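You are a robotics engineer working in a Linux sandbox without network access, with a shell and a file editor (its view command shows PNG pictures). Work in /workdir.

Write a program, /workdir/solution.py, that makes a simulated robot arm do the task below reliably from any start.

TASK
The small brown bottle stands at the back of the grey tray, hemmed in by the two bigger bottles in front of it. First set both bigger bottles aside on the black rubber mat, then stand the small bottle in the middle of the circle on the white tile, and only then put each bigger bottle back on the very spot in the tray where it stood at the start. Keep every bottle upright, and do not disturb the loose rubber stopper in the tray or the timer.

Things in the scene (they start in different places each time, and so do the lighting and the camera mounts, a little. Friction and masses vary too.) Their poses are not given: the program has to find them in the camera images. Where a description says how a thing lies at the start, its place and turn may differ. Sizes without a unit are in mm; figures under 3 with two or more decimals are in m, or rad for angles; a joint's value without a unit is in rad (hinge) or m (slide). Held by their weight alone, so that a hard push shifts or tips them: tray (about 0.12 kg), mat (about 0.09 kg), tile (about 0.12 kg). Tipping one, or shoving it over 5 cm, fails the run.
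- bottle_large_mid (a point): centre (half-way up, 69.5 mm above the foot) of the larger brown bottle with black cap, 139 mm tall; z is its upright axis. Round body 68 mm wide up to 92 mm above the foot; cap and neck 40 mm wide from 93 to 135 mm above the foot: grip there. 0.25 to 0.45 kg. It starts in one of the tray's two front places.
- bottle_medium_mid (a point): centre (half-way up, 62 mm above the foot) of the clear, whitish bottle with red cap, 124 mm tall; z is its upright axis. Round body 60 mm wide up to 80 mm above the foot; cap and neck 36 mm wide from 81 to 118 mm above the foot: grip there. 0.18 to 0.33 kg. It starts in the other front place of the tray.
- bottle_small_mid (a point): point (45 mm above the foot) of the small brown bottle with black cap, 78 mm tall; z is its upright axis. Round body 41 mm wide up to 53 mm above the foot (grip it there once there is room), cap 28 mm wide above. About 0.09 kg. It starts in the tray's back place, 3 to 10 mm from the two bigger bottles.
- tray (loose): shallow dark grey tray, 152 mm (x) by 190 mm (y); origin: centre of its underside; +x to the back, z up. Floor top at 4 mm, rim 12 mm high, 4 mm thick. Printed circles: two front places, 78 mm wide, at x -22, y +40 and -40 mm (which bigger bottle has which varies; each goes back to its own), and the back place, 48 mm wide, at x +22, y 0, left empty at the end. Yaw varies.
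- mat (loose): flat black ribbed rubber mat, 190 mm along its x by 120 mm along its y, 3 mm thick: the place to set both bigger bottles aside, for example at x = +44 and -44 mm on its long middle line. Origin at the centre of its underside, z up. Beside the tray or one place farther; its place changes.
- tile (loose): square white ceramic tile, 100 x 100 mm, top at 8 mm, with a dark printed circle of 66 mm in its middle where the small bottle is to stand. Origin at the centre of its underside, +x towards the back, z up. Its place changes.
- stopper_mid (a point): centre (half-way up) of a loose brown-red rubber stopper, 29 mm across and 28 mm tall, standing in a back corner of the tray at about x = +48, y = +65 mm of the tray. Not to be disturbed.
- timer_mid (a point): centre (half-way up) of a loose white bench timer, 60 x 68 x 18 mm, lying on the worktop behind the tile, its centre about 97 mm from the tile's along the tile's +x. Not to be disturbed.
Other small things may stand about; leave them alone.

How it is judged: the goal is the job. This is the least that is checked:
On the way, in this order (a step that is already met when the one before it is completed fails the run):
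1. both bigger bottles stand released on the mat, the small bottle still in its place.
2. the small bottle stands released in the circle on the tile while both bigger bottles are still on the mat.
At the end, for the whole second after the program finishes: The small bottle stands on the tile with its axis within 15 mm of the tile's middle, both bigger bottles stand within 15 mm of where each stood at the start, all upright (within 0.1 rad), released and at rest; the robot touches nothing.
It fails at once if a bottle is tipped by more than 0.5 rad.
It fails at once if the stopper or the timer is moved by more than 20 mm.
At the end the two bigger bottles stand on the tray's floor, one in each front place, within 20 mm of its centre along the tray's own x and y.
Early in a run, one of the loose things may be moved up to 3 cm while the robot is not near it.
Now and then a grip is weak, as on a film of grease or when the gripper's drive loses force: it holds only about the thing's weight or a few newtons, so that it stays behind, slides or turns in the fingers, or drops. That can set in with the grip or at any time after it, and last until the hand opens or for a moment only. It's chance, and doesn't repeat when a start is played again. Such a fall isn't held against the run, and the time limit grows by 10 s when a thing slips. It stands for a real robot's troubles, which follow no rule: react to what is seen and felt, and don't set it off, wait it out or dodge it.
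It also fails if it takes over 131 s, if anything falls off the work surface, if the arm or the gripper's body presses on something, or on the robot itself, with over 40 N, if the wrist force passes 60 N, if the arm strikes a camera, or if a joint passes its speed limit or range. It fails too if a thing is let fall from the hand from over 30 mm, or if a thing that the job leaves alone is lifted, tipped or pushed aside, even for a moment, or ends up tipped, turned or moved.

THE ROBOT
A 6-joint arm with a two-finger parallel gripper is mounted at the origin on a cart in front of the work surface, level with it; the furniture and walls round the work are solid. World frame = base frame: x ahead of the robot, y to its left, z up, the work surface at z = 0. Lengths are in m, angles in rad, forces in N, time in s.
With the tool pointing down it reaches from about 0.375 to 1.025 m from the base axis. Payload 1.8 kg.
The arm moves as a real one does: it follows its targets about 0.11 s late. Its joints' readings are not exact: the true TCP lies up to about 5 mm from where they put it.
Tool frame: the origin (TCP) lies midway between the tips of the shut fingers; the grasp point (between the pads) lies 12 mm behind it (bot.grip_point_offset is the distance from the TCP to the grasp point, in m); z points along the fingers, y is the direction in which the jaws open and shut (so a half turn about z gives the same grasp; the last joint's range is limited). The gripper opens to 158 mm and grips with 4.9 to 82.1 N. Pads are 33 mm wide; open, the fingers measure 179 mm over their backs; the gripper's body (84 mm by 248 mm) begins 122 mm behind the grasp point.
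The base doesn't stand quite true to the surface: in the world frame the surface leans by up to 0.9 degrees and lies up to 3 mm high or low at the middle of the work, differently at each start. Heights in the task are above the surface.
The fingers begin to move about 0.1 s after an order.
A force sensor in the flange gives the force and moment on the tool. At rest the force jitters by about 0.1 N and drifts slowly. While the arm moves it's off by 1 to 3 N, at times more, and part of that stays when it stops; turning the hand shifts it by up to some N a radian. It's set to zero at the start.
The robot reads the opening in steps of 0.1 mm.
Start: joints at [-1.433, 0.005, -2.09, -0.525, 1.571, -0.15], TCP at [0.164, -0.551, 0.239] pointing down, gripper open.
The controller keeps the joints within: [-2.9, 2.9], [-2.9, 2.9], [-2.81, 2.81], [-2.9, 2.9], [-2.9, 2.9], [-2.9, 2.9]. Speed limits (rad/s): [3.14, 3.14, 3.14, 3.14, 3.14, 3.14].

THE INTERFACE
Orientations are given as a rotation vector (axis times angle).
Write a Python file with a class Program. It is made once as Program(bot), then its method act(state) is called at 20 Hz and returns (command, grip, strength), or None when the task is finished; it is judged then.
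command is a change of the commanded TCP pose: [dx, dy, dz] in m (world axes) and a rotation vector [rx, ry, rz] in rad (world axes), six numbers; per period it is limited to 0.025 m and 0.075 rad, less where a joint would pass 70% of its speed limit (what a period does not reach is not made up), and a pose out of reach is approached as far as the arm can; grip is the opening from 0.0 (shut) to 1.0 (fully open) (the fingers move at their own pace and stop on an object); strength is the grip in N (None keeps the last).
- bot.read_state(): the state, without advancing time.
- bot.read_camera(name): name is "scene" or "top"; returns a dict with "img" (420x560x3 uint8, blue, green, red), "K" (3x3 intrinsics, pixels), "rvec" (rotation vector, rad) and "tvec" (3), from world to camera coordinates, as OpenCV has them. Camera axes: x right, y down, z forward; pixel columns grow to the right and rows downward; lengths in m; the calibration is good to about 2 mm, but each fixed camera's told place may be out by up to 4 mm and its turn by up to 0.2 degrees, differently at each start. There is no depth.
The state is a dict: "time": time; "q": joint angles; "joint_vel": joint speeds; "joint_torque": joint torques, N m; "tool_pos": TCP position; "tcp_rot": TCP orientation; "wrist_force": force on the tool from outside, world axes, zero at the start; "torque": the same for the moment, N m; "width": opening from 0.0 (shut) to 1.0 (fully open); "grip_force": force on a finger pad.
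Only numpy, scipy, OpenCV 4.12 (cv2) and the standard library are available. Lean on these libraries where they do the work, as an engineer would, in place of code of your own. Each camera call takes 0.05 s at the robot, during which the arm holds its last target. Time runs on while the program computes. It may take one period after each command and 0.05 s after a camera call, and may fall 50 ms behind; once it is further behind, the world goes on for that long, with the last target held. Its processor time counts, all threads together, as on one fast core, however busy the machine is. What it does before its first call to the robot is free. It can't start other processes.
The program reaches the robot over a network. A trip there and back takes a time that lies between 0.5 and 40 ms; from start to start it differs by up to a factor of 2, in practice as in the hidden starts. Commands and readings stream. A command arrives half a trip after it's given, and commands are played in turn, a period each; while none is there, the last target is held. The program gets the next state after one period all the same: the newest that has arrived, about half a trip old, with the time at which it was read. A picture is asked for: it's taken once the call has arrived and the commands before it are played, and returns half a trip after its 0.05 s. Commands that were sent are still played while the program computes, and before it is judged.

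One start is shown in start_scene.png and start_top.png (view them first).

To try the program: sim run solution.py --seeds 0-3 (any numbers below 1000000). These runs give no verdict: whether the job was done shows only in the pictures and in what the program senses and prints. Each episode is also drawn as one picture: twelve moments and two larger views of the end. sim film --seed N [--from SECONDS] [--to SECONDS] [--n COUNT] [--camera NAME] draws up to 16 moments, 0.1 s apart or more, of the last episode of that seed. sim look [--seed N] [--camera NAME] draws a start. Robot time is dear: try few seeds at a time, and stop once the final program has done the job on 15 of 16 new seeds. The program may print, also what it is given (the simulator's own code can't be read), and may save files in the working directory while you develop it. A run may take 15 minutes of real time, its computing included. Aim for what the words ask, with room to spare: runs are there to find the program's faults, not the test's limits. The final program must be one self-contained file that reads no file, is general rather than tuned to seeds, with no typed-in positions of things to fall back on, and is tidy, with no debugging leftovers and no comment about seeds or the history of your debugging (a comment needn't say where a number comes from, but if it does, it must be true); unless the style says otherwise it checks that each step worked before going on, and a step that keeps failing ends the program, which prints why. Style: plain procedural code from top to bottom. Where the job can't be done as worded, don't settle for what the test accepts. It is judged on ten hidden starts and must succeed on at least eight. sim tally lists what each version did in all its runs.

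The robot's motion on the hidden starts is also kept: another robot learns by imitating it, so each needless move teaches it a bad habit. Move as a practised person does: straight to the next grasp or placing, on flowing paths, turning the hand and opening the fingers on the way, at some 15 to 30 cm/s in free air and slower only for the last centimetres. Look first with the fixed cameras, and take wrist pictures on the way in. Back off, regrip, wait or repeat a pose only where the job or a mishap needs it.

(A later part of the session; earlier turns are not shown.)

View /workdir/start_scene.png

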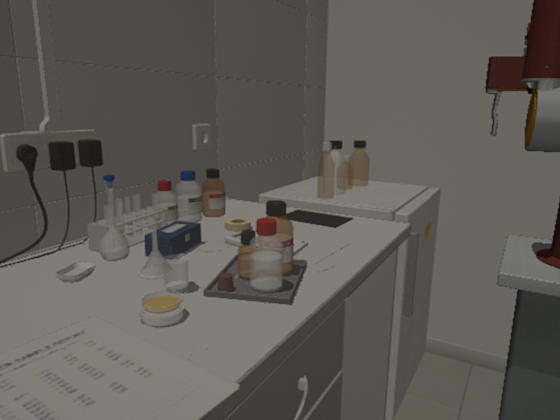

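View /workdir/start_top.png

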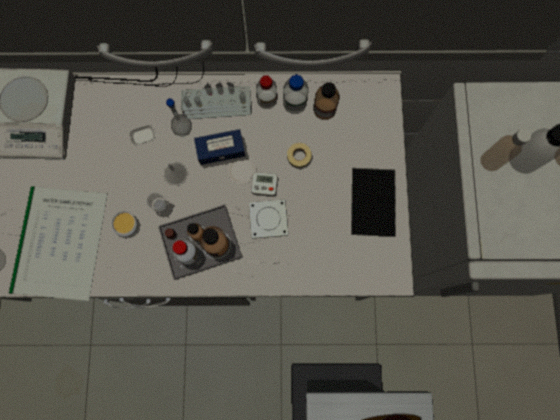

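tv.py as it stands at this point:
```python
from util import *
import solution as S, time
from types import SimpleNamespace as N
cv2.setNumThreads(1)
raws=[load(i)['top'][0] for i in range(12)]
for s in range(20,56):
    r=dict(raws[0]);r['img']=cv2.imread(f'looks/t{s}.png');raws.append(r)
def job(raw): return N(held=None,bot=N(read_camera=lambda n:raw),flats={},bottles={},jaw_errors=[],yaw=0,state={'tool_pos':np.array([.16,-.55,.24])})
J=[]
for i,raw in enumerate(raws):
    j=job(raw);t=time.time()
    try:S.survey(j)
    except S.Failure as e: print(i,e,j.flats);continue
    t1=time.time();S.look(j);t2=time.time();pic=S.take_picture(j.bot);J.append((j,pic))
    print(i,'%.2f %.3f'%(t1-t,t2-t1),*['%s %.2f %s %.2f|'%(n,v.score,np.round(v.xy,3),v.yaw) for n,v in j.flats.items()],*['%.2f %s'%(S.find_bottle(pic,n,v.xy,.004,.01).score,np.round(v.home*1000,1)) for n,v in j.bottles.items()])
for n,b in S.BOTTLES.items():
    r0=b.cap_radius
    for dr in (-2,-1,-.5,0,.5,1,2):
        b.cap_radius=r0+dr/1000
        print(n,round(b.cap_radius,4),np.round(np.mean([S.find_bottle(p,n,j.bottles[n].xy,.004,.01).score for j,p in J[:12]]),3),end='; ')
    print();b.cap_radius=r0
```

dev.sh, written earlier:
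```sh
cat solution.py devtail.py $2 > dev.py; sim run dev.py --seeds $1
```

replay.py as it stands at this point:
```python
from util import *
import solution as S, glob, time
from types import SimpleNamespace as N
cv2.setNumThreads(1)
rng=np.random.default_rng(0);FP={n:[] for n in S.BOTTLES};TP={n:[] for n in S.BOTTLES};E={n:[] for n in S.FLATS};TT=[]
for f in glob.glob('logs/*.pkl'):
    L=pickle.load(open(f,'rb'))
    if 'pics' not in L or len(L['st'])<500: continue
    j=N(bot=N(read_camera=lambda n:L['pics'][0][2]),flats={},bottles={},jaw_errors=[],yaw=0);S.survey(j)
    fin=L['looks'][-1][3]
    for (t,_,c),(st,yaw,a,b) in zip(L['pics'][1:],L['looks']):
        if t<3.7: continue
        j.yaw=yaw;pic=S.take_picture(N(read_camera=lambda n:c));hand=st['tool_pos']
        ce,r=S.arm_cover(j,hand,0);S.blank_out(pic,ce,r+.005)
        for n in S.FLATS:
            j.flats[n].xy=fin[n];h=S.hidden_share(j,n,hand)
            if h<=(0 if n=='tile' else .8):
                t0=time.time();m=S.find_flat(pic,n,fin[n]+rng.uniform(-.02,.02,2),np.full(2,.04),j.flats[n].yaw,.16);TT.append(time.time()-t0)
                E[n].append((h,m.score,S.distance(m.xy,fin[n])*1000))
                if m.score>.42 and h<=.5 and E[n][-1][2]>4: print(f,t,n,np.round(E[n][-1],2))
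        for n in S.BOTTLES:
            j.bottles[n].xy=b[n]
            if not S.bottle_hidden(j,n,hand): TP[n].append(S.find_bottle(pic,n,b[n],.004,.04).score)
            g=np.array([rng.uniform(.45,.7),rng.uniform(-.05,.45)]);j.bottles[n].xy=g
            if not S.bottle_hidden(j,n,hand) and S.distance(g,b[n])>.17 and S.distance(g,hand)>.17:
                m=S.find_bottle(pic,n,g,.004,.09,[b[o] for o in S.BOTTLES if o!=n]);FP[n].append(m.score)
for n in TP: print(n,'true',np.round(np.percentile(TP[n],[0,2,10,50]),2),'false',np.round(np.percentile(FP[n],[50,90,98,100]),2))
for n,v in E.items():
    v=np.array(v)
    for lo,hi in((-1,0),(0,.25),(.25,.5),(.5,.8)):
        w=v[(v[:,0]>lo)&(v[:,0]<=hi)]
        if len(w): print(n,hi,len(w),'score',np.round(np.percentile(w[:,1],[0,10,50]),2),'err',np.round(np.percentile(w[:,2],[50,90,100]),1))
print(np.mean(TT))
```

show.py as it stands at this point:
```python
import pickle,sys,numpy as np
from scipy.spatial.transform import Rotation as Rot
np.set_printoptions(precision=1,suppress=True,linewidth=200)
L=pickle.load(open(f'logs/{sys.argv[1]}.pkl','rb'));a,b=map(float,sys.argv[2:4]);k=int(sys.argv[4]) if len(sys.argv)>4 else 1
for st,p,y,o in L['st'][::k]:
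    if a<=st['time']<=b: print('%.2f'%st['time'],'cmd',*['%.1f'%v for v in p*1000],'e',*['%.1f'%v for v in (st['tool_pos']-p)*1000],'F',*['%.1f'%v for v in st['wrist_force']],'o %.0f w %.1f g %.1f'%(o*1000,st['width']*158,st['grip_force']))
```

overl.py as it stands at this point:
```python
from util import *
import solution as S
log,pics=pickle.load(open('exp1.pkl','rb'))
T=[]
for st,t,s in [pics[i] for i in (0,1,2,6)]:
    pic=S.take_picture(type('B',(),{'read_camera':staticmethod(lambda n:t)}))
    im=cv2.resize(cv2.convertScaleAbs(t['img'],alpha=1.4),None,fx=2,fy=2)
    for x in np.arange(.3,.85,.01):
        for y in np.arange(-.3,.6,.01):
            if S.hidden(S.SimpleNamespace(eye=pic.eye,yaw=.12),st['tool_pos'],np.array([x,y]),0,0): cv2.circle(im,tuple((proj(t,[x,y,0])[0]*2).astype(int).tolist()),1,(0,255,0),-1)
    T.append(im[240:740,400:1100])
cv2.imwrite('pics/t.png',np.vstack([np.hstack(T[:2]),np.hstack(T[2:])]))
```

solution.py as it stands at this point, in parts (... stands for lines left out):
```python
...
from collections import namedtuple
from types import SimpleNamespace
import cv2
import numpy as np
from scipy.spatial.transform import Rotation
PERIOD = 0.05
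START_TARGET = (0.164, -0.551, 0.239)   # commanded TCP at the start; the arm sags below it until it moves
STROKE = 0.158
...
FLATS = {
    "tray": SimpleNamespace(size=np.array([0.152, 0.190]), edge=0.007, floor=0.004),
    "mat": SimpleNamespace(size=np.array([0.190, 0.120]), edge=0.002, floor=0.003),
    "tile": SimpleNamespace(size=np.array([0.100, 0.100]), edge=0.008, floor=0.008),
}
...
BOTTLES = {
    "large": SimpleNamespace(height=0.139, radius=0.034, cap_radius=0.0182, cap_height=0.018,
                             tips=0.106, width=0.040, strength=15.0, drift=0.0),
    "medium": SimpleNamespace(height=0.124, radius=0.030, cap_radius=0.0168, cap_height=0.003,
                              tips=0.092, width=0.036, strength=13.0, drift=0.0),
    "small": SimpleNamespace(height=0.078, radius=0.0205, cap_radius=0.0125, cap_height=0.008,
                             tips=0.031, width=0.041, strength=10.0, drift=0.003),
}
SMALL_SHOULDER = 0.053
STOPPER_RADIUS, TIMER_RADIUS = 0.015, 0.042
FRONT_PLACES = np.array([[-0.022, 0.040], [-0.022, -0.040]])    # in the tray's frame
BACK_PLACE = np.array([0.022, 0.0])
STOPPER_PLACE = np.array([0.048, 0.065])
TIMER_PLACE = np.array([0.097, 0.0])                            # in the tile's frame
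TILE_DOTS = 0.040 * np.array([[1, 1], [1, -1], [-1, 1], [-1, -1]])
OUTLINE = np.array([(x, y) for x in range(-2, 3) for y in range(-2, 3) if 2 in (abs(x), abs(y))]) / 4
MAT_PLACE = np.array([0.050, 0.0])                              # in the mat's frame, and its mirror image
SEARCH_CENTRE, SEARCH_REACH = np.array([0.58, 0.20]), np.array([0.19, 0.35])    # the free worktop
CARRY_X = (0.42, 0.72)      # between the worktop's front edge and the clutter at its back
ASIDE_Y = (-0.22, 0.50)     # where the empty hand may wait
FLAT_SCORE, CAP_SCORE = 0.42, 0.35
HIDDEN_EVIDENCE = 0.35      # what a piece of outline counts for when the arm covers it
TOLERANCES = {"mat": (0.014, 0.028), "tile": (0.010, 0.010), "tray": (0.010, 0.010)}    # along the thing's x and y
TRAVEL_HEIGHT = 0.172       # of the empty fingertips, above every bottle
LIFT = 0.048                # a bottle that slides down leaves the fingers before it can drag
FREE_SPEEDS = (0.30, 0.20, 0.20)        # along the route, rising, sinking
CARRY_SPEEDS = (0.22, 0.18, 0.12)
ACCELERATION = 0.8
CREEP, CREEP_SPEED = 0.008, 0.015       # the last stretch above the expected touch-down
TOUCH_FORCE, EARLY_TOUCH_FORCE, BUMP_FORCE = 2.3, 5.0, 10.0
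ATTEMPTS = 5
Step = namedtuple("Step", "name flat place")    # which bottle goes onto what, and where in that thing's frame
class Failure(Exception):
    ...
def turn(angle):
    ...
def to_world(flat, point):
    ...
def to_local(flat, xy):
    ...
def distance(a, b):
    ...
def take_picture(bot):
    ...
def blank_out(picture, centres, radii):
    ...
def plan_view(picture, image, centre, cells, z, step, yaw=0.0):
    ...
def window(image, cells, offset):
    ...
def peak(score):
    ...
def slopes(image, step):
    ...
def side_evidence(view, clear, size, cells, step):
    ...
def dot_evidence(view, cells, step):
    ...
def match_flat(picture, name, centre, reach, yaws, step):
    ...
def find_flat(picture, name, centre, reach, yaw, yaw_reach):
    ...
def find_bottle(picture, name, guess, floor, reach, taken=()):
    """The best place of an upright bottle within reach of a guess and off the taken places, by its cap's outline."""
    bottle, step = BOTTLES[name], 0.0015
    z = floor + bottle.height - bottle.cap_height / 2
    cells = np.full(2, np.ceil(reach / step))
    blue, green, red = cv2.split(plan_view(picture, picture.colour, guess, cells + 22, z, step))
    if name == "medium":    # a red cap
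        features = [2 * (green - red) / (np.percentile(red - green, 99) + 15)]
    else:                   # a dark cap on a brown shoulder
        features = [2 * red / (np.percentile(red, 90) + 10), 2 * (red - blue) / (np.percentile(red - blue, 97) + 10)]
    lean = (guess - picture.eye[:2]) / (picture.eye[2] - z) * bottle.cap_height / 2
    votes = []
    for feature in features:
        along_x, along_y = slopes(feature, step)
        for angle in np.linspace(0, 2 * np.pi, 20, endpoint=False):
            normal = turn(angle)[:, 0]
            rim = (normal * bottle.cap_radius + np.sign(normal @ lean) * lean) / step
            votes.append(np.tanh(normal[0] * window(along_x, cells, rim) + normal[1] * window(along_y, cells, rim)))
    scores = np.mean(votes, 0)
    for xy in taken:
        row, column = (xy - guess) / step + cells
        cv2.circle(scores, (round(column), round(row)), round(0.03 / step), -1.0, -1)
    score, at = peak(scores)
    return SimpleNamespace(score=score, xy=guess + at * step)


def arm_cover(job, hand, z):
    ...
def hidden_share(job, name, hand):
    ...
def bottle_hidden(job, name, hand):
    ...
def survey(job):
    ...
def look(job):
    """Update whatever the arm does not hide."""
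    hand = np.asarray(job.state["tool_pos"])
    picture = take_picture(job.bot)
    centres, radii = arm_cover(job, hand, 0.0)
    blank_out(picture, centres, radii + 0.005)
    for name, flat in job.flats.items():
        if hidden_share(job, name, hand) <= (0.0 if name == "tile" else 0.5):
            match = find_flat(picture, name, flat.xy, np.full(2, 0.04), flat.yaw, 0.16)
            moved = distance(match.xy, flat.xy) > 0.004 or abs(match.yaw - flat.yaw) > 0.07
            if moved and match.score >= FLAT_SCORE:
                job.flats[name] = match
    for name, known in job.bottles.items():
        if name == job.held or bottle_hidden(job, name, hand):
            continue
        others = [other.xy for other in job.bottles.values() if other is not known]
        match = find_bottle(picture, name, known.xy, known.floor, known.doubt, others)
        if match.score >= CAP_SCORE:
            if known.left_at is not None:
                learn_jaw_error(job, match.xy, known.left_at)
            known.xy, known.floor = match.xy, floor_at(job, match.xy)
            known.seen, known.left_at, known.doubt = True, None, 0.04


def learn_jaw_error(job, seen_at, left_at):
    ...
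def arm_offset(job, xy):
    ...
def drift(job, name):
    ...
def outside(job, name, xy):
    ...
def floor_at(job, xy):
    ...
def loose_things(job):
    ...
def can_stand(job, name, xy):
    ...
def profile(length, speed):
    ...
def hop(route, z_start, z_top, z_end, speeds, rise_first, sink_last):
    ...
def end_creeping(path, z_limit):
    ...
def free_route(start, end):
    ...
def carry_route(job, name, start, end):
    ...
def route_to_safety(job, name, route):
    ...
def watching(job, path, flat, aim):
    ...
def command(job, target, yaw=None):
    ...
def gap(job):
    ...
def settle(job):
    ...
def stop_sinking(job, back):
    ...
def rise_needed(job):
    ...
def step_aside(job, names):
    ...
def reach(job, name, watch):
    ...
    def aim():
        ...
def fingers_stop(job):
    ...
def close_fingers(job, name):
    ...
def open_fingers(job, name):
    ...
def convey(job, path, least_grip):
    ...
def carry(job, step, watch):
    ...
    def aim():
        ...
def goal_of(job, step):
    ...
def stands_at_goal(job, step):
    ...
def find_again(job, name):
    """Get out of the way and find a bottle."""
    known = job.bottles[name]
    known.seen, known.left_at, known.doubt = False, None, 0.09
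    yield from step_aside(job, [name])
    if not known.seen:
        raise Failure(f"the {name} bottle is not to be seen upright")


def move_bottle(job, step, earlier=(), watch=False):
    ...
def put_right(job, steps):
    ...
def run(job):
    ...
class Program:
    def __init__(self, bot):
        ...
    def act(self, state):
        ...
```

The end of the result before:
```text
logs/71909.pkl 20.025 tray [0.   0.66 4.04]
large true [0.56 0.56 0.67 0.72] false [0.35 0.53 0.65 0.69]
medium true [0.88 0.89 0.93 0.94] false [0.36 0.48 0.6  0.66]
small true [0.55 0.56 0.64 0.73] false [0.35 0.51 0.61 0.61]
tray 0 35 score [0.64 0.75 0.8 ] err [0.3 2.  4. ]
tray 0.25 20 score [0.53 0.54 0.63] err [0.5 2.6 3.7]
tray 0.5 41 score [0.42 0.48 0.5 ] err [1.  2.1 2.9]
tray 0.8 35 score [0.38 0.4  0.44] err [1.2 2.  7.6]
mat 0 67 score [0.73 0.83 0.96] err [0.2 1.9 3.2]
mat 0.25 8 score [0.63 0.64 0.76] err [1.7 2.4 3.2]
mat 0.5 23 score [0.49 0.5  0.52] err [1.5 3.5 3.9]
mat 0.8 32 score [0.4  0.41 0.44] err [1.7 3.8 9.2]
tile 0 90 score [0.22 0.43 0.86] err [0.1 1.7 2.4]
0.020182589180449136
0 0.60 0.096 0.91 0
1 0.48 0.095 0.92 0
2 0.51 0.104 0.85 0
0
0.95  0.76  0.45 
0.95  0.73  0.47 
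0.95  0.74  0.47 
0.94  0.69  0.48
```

```bash
cd /workdir; sed -i 's/;FP\[n\].append(m.score)/;FP[n].append(m.score)\n                if m.score>.5 and n!="medium": print(n,"%.2f"%m.score,np.round(m.xy,3),"hand",np.round(hand[:2],2),{k:round(S.distance(m.xy,v),3) for k,v in b.items() if S.distance(m.xy,v)<.13})/' replay.py; python3 replay.py | head -40
```

```text
large 0.69 [0.768 0.423] hand [0.6  0.16] {}
large 0.63 [0.765 0.428] hand [ 0.51 -0.02] {}
large 0.54 [0.736 0.178] hand [0.48 0.06] {}
large 0.59 [0.726 0.417] hand [0.48 0.13] {}
small 0.61 [0.755 0.177] hand [0.46 0.2 ] {}
small 0.54 [0.759 0.377] hand [0.46 0.21] {}
logs/71909.pkl 20.025 tray [0.   0.66 4.04]
small 0.51 [0.566 0.377] hand [ 0.62 -0.06] {'tray': 0.093}
large 0.51 [0.738 0.181] hand [ 0.71 -0.06] {}
large 0.60 [0.754 0.331] hand [ 0.53 -0.04] {}
large 0.65 [0.752 0.331] hand [0.49 0.26] {}
large 0.51 [0.75  0.332] hand [ 0.61 -0.05] {}
small 0.61 [0.759 0.166] hand [0.49 0.26] {}
small 0.58 [0.771 0.377] hand [0.56 0.03] {}
large true [0.56 0.56 0.67 0.72] false [0.35 0.53 0.65 0.69]
medium true [0.88 0.89 0.93 0.94] false [0.36 0.48 0.6  0.66]
small true [0.55 0.56 0.64 0.73] false [0.35 0.51 0.61 0.61]
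tray 0 35 score [0.64 0.75 0.8 ] err [0.3 2.  4. ]
tray 0.25 20 score [0.53 0.54 0.63] err [0.5 2.6 3.7]
tray 0.5 41 score [0.42 0.48 0.5 ] err [1.  2.1 2.9]
tray 0.8 35 score [0.38 0.4  0.44] err [1.2 2.  7.6]
mat 0 67 score [0.73 0.83 0.96] err [0.2 1.9 3.2]
mat 0.25 8 score [0.63 0.64 0.76] err [1.7 2.4 3.2]
mat 0.5 23 score [0.49 0.5  0.52] err [1.5 3.5 3.9]
mat 0.8 32 score [0.4  0.41 0.44] err [1.7 3.8 9.2]
tile 0 90 score [0.22 0.43 0.86] err [0.1 1.7 2.4]
0.019493776169257966
```

```bash
cd /workdir; python3 - <<'E'
s=open('solution.py').read()
def rep(a,b):
    global s
    assert a in s,a
    s=s.replace(a,b)
i=s.index('    if name == "medium":    # a red');j=s.index("    lean = (guess")
s=s[:i]+'''    if name == "medium":    # a red cap
        features = [2 * (green - red) / (np.percentile(red - green, 99) + 15)]
        inside = np.clip((1 - green / (red + 5)) / 0.6, 0, 1)
    else:                   # a dark cap on a brown shoulder
        light, brown = red / (np.percentile(red, 90) + 10), np.maximum(red - blue, 0)
        features = [2 * light, 2 * brown / (np.percentile(brown, 97) + 10)]
        inside = np.clip((0.65 - light) / 0.2, 0, 1) * np.clip(2.5 - blue / (red + 5), 0, 1)
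'''+s[j:]
rep("scores = np.mean(votes, 0)\n","scores = np.mean(votes, 0) * window(cv2.blur(inside, (9, 9)), cells, 0)\n")
rep("flat.xy) > 0.004","flat.xy) > 0.006")
rep("None, 0.09","None, 0.07")
open('solution.py','w').write(s)
E
python3 replay.py | head -12; python3 tv.py | grep -c cannot; python3 tv.py | head -48 | sed 's/.*| //' | sed 's/\[[^]]*\]//g' | sort -k3 | head -3; python3 bias.py | head -4
```

```text
logs/71909.pkl 20.025 tray [0.   0.66 4.04]
small 0.50 [0.566 0.377] hand [ 0.62 -0.06] {'tray': 0.094}
small 0.57 [0.76  0.164] hand [0.49 0.26] {}
small 0.53 [0.618 0.425] hand [0.56 0.03] {'mat': 0.073, 'medium': 0.036, 'large': 0.116}
large true [0.56 0.56 0.67 0.72] false [0.26 0.38 0.41 0.45]
medium true [0.88 0.89 0.93 0.94] false [0.12 0.3  0.36 0.36]
small true [0.55 0.57 0.65 0.73] false [0.34 0.46 0.54 0.57]
tray 0 35 score [0.64 0.75 0.8 ] err [0.3 2.  4. ]
tray 0.25 20 score [0.53 0.54 0.63] err [0.5 2.6 3.7]
tray 0.5 41 score [0.42 0.48 0.5 ] err [1.  2.1 2.9]
tray 0.8 35 score [0.38 0.4  0.44] err [1.2 2.  7.6]
mat 0 67 score [0.73 0.83 0.96] err [0.2 1.9 3.2]
0
0.95  0.76  0.45 
0.95  0.73  0.47 
0.95  0.74  0.47 
Traceback (most recent call last):
  File "/workdir/bias.py", line 22, in <module>
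    pre=best(0 if k<3 else t(op[4-k])+.3,t(a)-.3,st[a][1][:2],fl[k][0]);post=best(t(b)+.3,t(cl[4-k])-.3 if k<2 else 1e3,st[b][1][:2],fl[k][1])
  File "/workdir/bias.py", line 19, in best
    if lo<=t<hi and not S.hidden(j,hand,xy,S.BOTTLES[n].height,.035): o.append((p,xy,fz))
                        ^^^^^^^^
AttributeError: module 'solution' has no attribute 'hidden'
```

```bash
cd /workdir; cat > inj.py <<'E'

_carry, _P2 = carry, Program
F = dict(n=0, t0=None, done=set(), key=None, until=None)
def carry(job, step, watch):
    key = (step.name, step.flat)
    if key not in F['done']:
        F['done'].add(key); F['t0'] = job.state['time'] + TIMES[len(F['done'])-1]; F['w'] = gap(job)
    return (yield from _carry(job, step, watch))
class Program(_P2):
    def act(s, st):
        on = F['t0'] is not None and st['time'] >= F['t0']
        if on and (s.job.opening > 0 or (MODE == 'drop' and st['time'] > F['t0'] + .3)): F['t0'] = None; on = False
        if on:
            st = dict(st)
            st['grip_force'] = min(st['grip_force'], 3.) if MODE == 'weak' else s.job.strength
        o = super().act(st)
        if on and o and MODE == 'drop': o = (o[0], (F['w'] + .001) / STROKE, o[2])
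        return o
E
(cat inj.py; echo "MODE='weak';TIMES=[.3,1.3,1.2,1.8,0]") > i1.py; (cat inj.py; echo "MODE='drop';TIMES=[0.1,1.2,.9,1.0,1.5]") > i2.py; sh dev.sh 10 i1.py;  sh dev.sh 12-13 i2.py
```

```text
seed 10: ran (44.16 s, 0.07 s of it while the program computed)
  peaks (forces smoothed over 0.04 s; joint_speed as a share of its limit): {'wrist_N': 8.88, 'joint_speed': 0.22}
  printed:
    3.62 look mat[  7 -20]
    4.30 the grip on the medium bottle is failing
    12.53 look medium[6 2]
    14.21 the grip on the large bottle is failing
    21.90 look large[-2  0]
    23.48 the grip on the small bottle is failing
    27.02 look small[-2  0]
    29.25 the grip on the large bottle is failing
    36.34 look large[ 1 -1]
    36.77 the grip on the medium bottle is failing
    42.77 look medium[2 0]
    42.77 done
    42.77 log 13649 jaw [-5.9 -4.4 -2.9 -4.2 -5.6] final {'medium': [1.6, 0.3], 'large': [0.4, -1.2], 'small': [-2.3, -0.1]}
seed 10 drawn, picture: /workdir/pics/film_29_10.png
1 run
seed 12: ran (19.08 s, 0.09 s of it while the program computed)
  peaks (forces smoothed over 0.04 s; joint_speed as a share of its limit): {'wrist_N': 6.01, 'joint_speed': 0.23}
  printed:
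    2.57 look mat[-13   9]
    4.71 the grip on the medium bottle is failing
    5.30 lost the medium bottle
    5.95 look medium[-3 -2]
    14.18 look medium[2 2]
    16.12 the grip on the large bottle is failing
    16.77 lost the large bottle
    17.67 stopped: the large bottle is not to be seen upright
    17.67 log 70308 jaw [-2.5] final {'medium': [-28.8, 371.3], 'large': [-91.2, 195.6], 'small': [51.1, -227.6]}
seed 13: ran (17.81 s, 0.19 s of it while the program computed)
  peaks (forces smoothed over 0.04 s; joint_speed as a share of its limit): {'wrist_N': 6.75, 'joint_speed': 0.26}
  printed:
    2.51 look mat[ -6 -27]
    4.61 the grip on the medium bottle is failing
    5.14 lost the medium bottle
    5.79 look medium[-5  0]
    12.97 look medium[2 0]
    14.89 the grip on the large bottle is failing
    15.52 lost the large bottle
    16.42 stopped: the large bottle is not to be seen upright
    16.42 log 8419 jaw [-1.6] final {'medium': [-7.0, 287.8], 'large': [-75.6, 208.1], 'small': [25.8, -191.7]}
seed 12 drawn, picture: /workdir/pics/film_31_12.png
seed 13 drawn, picture: /workdir/pics/film_31_13.png
2 run
```

```bash
cd /workdir; sim film --seed 12 --from 15.6 --to 17.2 --n 16;  sim film --seed 13 --from 14.4 --to 16 --n 16; python3 show.py 70308 15.8 17; sim tally | tail -5
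```

View /workdir/pics/part_3_12.png

View /workdir/pics/film_31_13.png

```text
picture: /workdir/pics/part_3_12.png
picture: /workdir/pics/part_4_13.png
15.82 cmd 531.2 141.5 158.0 e 9.8 -42.0 -1.5 F -1.2 -0.1 -3.5 o 0 w 39.2 g 15.0
15.88 cmd 528.4 152.0 158.0 e 9.4 -42.1 -1.4 F -1.4 -0.3 -3.6 o 0 w 39.4 g 15.0
15.93 cmd 525.7 162.4 158.0 e 9.6 -42.2 -1.0 F -1.5 0.2 -0.3 o 0 w 39.9 g 15.0
15.97 cmd 523.1 172.9 158.0 e 10.1 -42.2 -0.1 F 0.2 0.7 0.5 o 0 w 40.1 g 15.0
16.02 cmd 520.5 183.3 158.0 e 10.2 -42.3 0.2 F -0.3 -0.4 0.0 o 0 w 40.2 g 15.0
16.07 cmd 520.5 183.3 158.0 e 7.1 -31.9 -0.1 F -0.9 0.8 0.3 o 0 w 40.2 g 0.0
16.12 cmd 520.5 183.3 158.0 e 4.0 -21.7 -0.1 F -1.1 -0.2 0.1 o 0 w 40.2 g 0.0
16.18 cmd 520.5 183.3 158.0 e 0.8 -11.2 0.1 F -1.3 1.4 -0.2 o 0 w 40.2 g 0.0
16.23 cmd 520.5 183.3 158.0 e -1.9 -3.2 0.1 F -2.2 5.2 1.0 o 0 w 39.8 g 0.0
16.27 cmd 520.5 183.3 158.0 e -2.5 -1.8 -0.1 F -0.8 0.8 0.2 o 0 w 31.9 g 0.0
16.32 cmd 520.5 183.3 158.0 e -2.5 -1.5 -0.0 F 0.3 -0.5 0.2 o 0 w 19.5 g 0.0
16.38 cmd 520.5 183.3 158.0 e -2.3 -0.5 0.2 F -0.9 0.5 0.9 o 70 w 7.4 g 0.0
16.43 cmd 520.5 183.3 158.0 e -1.9 -0.7 0.1 F -1.1 0.1 0.1 o 70 w 2.5 g 0.0
16.57 cmd 520.5 183.3 158.0 e -1.2 -0.5 -0.4 F -0.9 0.8 0.3 o 70 w 7.0 g 0.0
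16.62 cmd 520.5 183.3 158.0 e -0.8 -0.9 -0.4 F -1.2 0.0 0.0 o 70 w 19.1 g 0.0
16.67 cmd 520.5 183.3 158.0 e -0.6 -0.8 -0.4 F -1.1 0.8 0.5 o 70 w 33.1 g 0.0
16.72 cmd 520.5 183.3 158.0 e -0.5 -0.7 -0.5 F -0.9 0.3 0.6 o 70 w 47.6 g 0.0
16.77 cmd 520.5 182.6 158.9 e -0.4 0.1 -1.5 F -0.4 0.4 0.6 o 70 w 61.2 g 0.0
16.82 cmd 520.5 180.5 161.2 e -0.5 2.5 -3.8 F -1.1 0.4 0.8 o 70 w 67.0 g 0.0
16.87 cmd 520.5 176.4 165.0 e -0.4 6.7 -7.6 F -0.9 0.6 0.6 o 70 w 68.9 g 0.0
16.92 cmd 520.5 170.1 168.8 e -0.3 12.8 -11.3 F -0.6 0.3 0.4 o 70 w 69.6 g 0.0
16.97 cmd 520.5 161.4 171.1 e -0.0 21.5 -13.3 F -0.8 0.7 -0.1 o 70 w 69.9 g 0.0
version 6, dev.py: 2 runs, on seeds 7-8; peak wrist force 18 N, highest fall 0 mm, largest shift of a thing to be left alone 329 mm
version 7, dev.py: 6 runs, on seeds 5,9,11,20,41,45; peak wrist force 16 N, highest fall 0 mm, largest shift of a thing to be left alone 5 mm
version 8, dev.py: 1 runs, on seeds 10; peak wrist force 9 N, highest fall 0 mm, largest shift of a thing to be left alone 2 mm
version 9, dev.py: 2 runs, on seeds 12-13; peak wrist force 7 N, highest fall 29 mm, largest shift of a thing to be left alone 372 mm
The program as it stands hasn't run.
```

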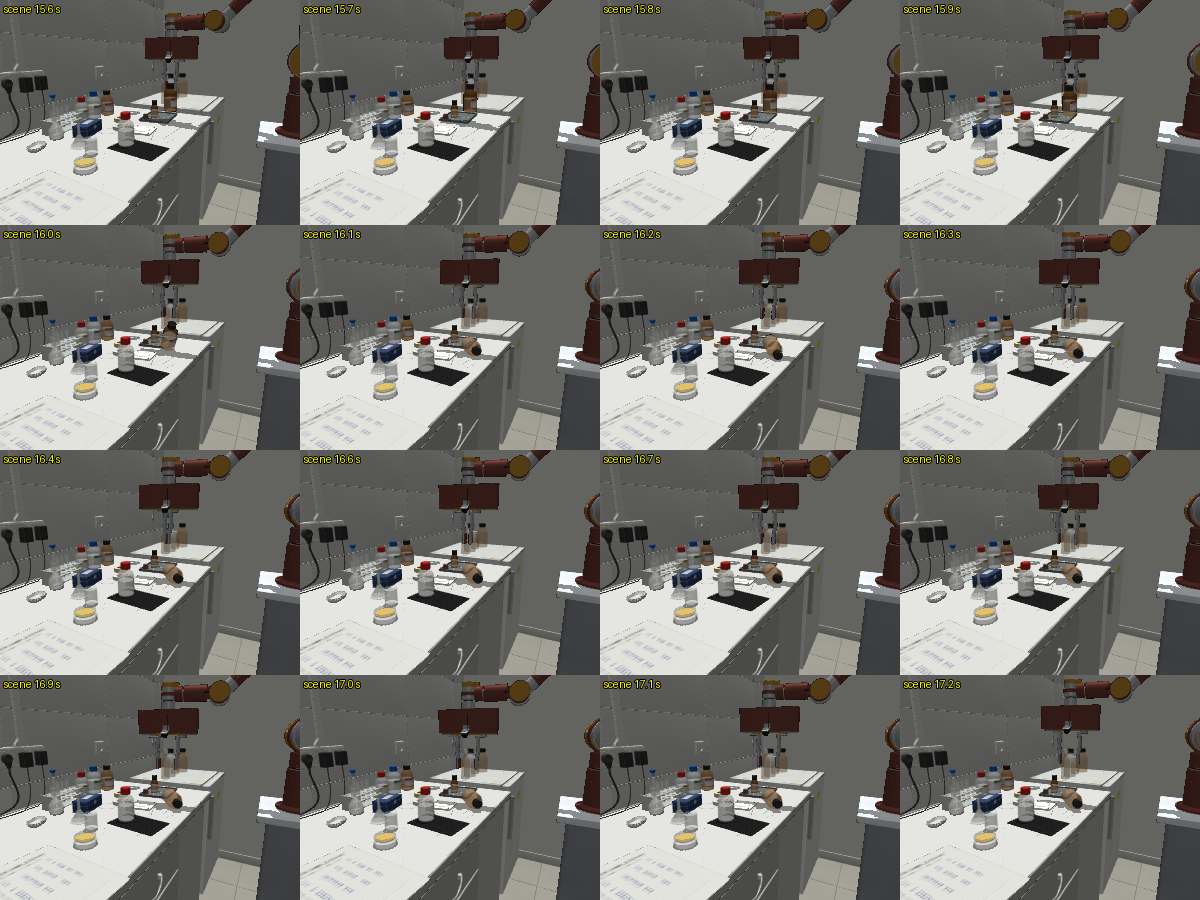

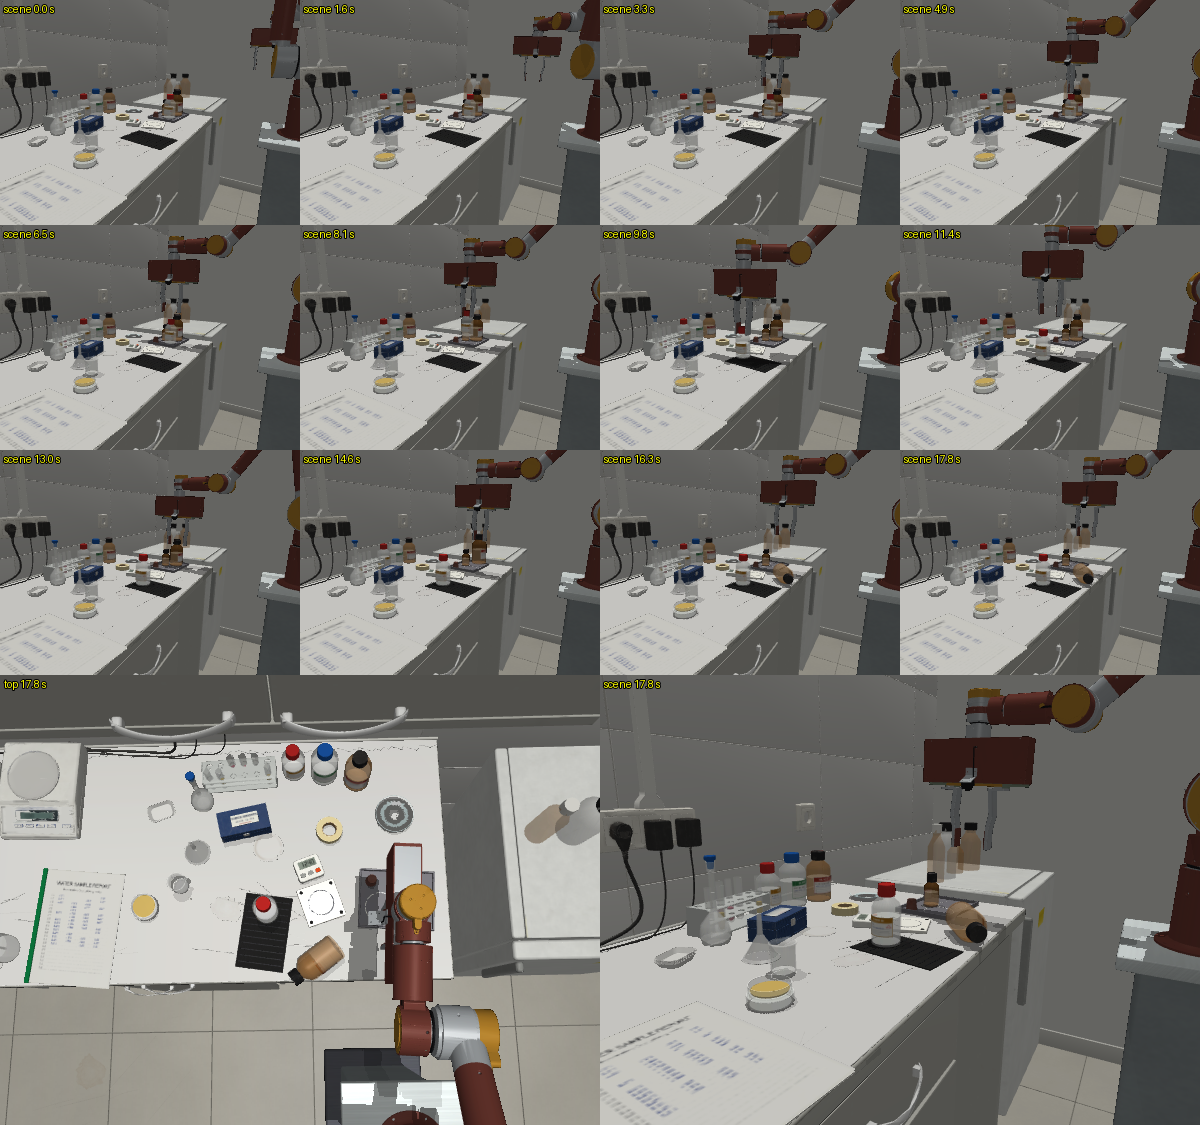

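```bash
cd /workdir; (cat inj.py; echo "MODE='drop';TIMES=[1e3,1e3,.02,1.55,1e3]") > i2.py; sed -i "s/F\['t0'\] + .3)/F['t0'] + .2)/" i2.py; sh dev.sh 14-15 i2.py; cat > plot.py <<'E'
import pickle,sys,numpy as np,cv2
L=pickle.load(open(f'logs/{sys.argv[1]}.pkl','rb'))['st']
t=np.array([l[0]['time'] for l in L]);p=np.array([l[0]['tool_pos'] for l in L]);v=np.linalg.norm(np.diff(p,axis=0),axis=1)/np.maximum(np.diff(t),1e-3)
im=np.full((700,1900,3),255,np.uint8);X=t/t[-1]*1880+10
def d(x,y,c): cv2.polylines(im,[np.c_[x,y].astype(np.int32)],False,c,1,cv2.LINE_AA)
d(X[1:],250-v*600,(0,0,200));d(X,480-p[:,2]*900,(200,0,0));d(X,640-np.array([l[0]['wrist_force'][2] for l in L])*8,(0,130,0));d(X,690-np.array([l[0]['width'] for l in L])*80,(0,0,0))
for y in (0,.1,.2,.3): d([0,1900],[250-y*600]*2,(200,200,200))
cv2.imwrite('pics/t.png',im)
E
python3 plot.py 71909
```

View /workdir/pics/t.png

```text
seed 14: ran (29.42 s, 0.08 s of it while the program computed)
  peaks (forces smoothed over 0.04 s; joint_speed as a share of its limit): {'wrist_N': 18.19, 'joint_speed': 0.25}
  printed:
    4.05 look mat[21 -6]
    10.55 look large[ 0 -2]
    17.32 look medium[ 0 -3]
    17.95 the grip on the small bottle is failing
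    24.35 look small[ 0 -2]
    26.53 the grip on the medium bottle is failing
    27.07 lost the medium bottle
    28.02 stopped: the medium bottle is not to be seen upright
    28.02 log 68944 jaw [-0.2 -0.7 -1. ] final {'medium': [-20.0, -140.3], 'large': [151.3, -317.6], 'small': [0.4, -1.8]}
seed 15: ran (33.17 s, 0.07 s of it while the program computed)
  peaks (forces smoothed over 0.04 s; joint_speed as a share of its limit): {'wrist_N': 15.98, 'joint_speed': 0.23}
  printed:
    3.79 look mat[20 15]
    9.25 look large[-1  2]
    15.51 the grip on the small bottle is failing
    20.18 look medium[0 0]
    23.07 look small[1 1]
    25.26 the grip on the medium bottle is failing
    27.59 look medium[ 5 -5]
    31.77 look large[ 2 -1]
    31.77 done
    31.77 log 79499 jaw [ 0.5  0.5 -1.1 -4.  -3.8] final {'medium': [4.8, -5.0], 'large': [2.2, -1.0], 'small': [1.2, 0.9]}
seed 14 drawn, picture: /workdir/pics/film_33_14.png
seed 15 drawn, picture: /workdir/pics/film_33_15.png
2 run
```

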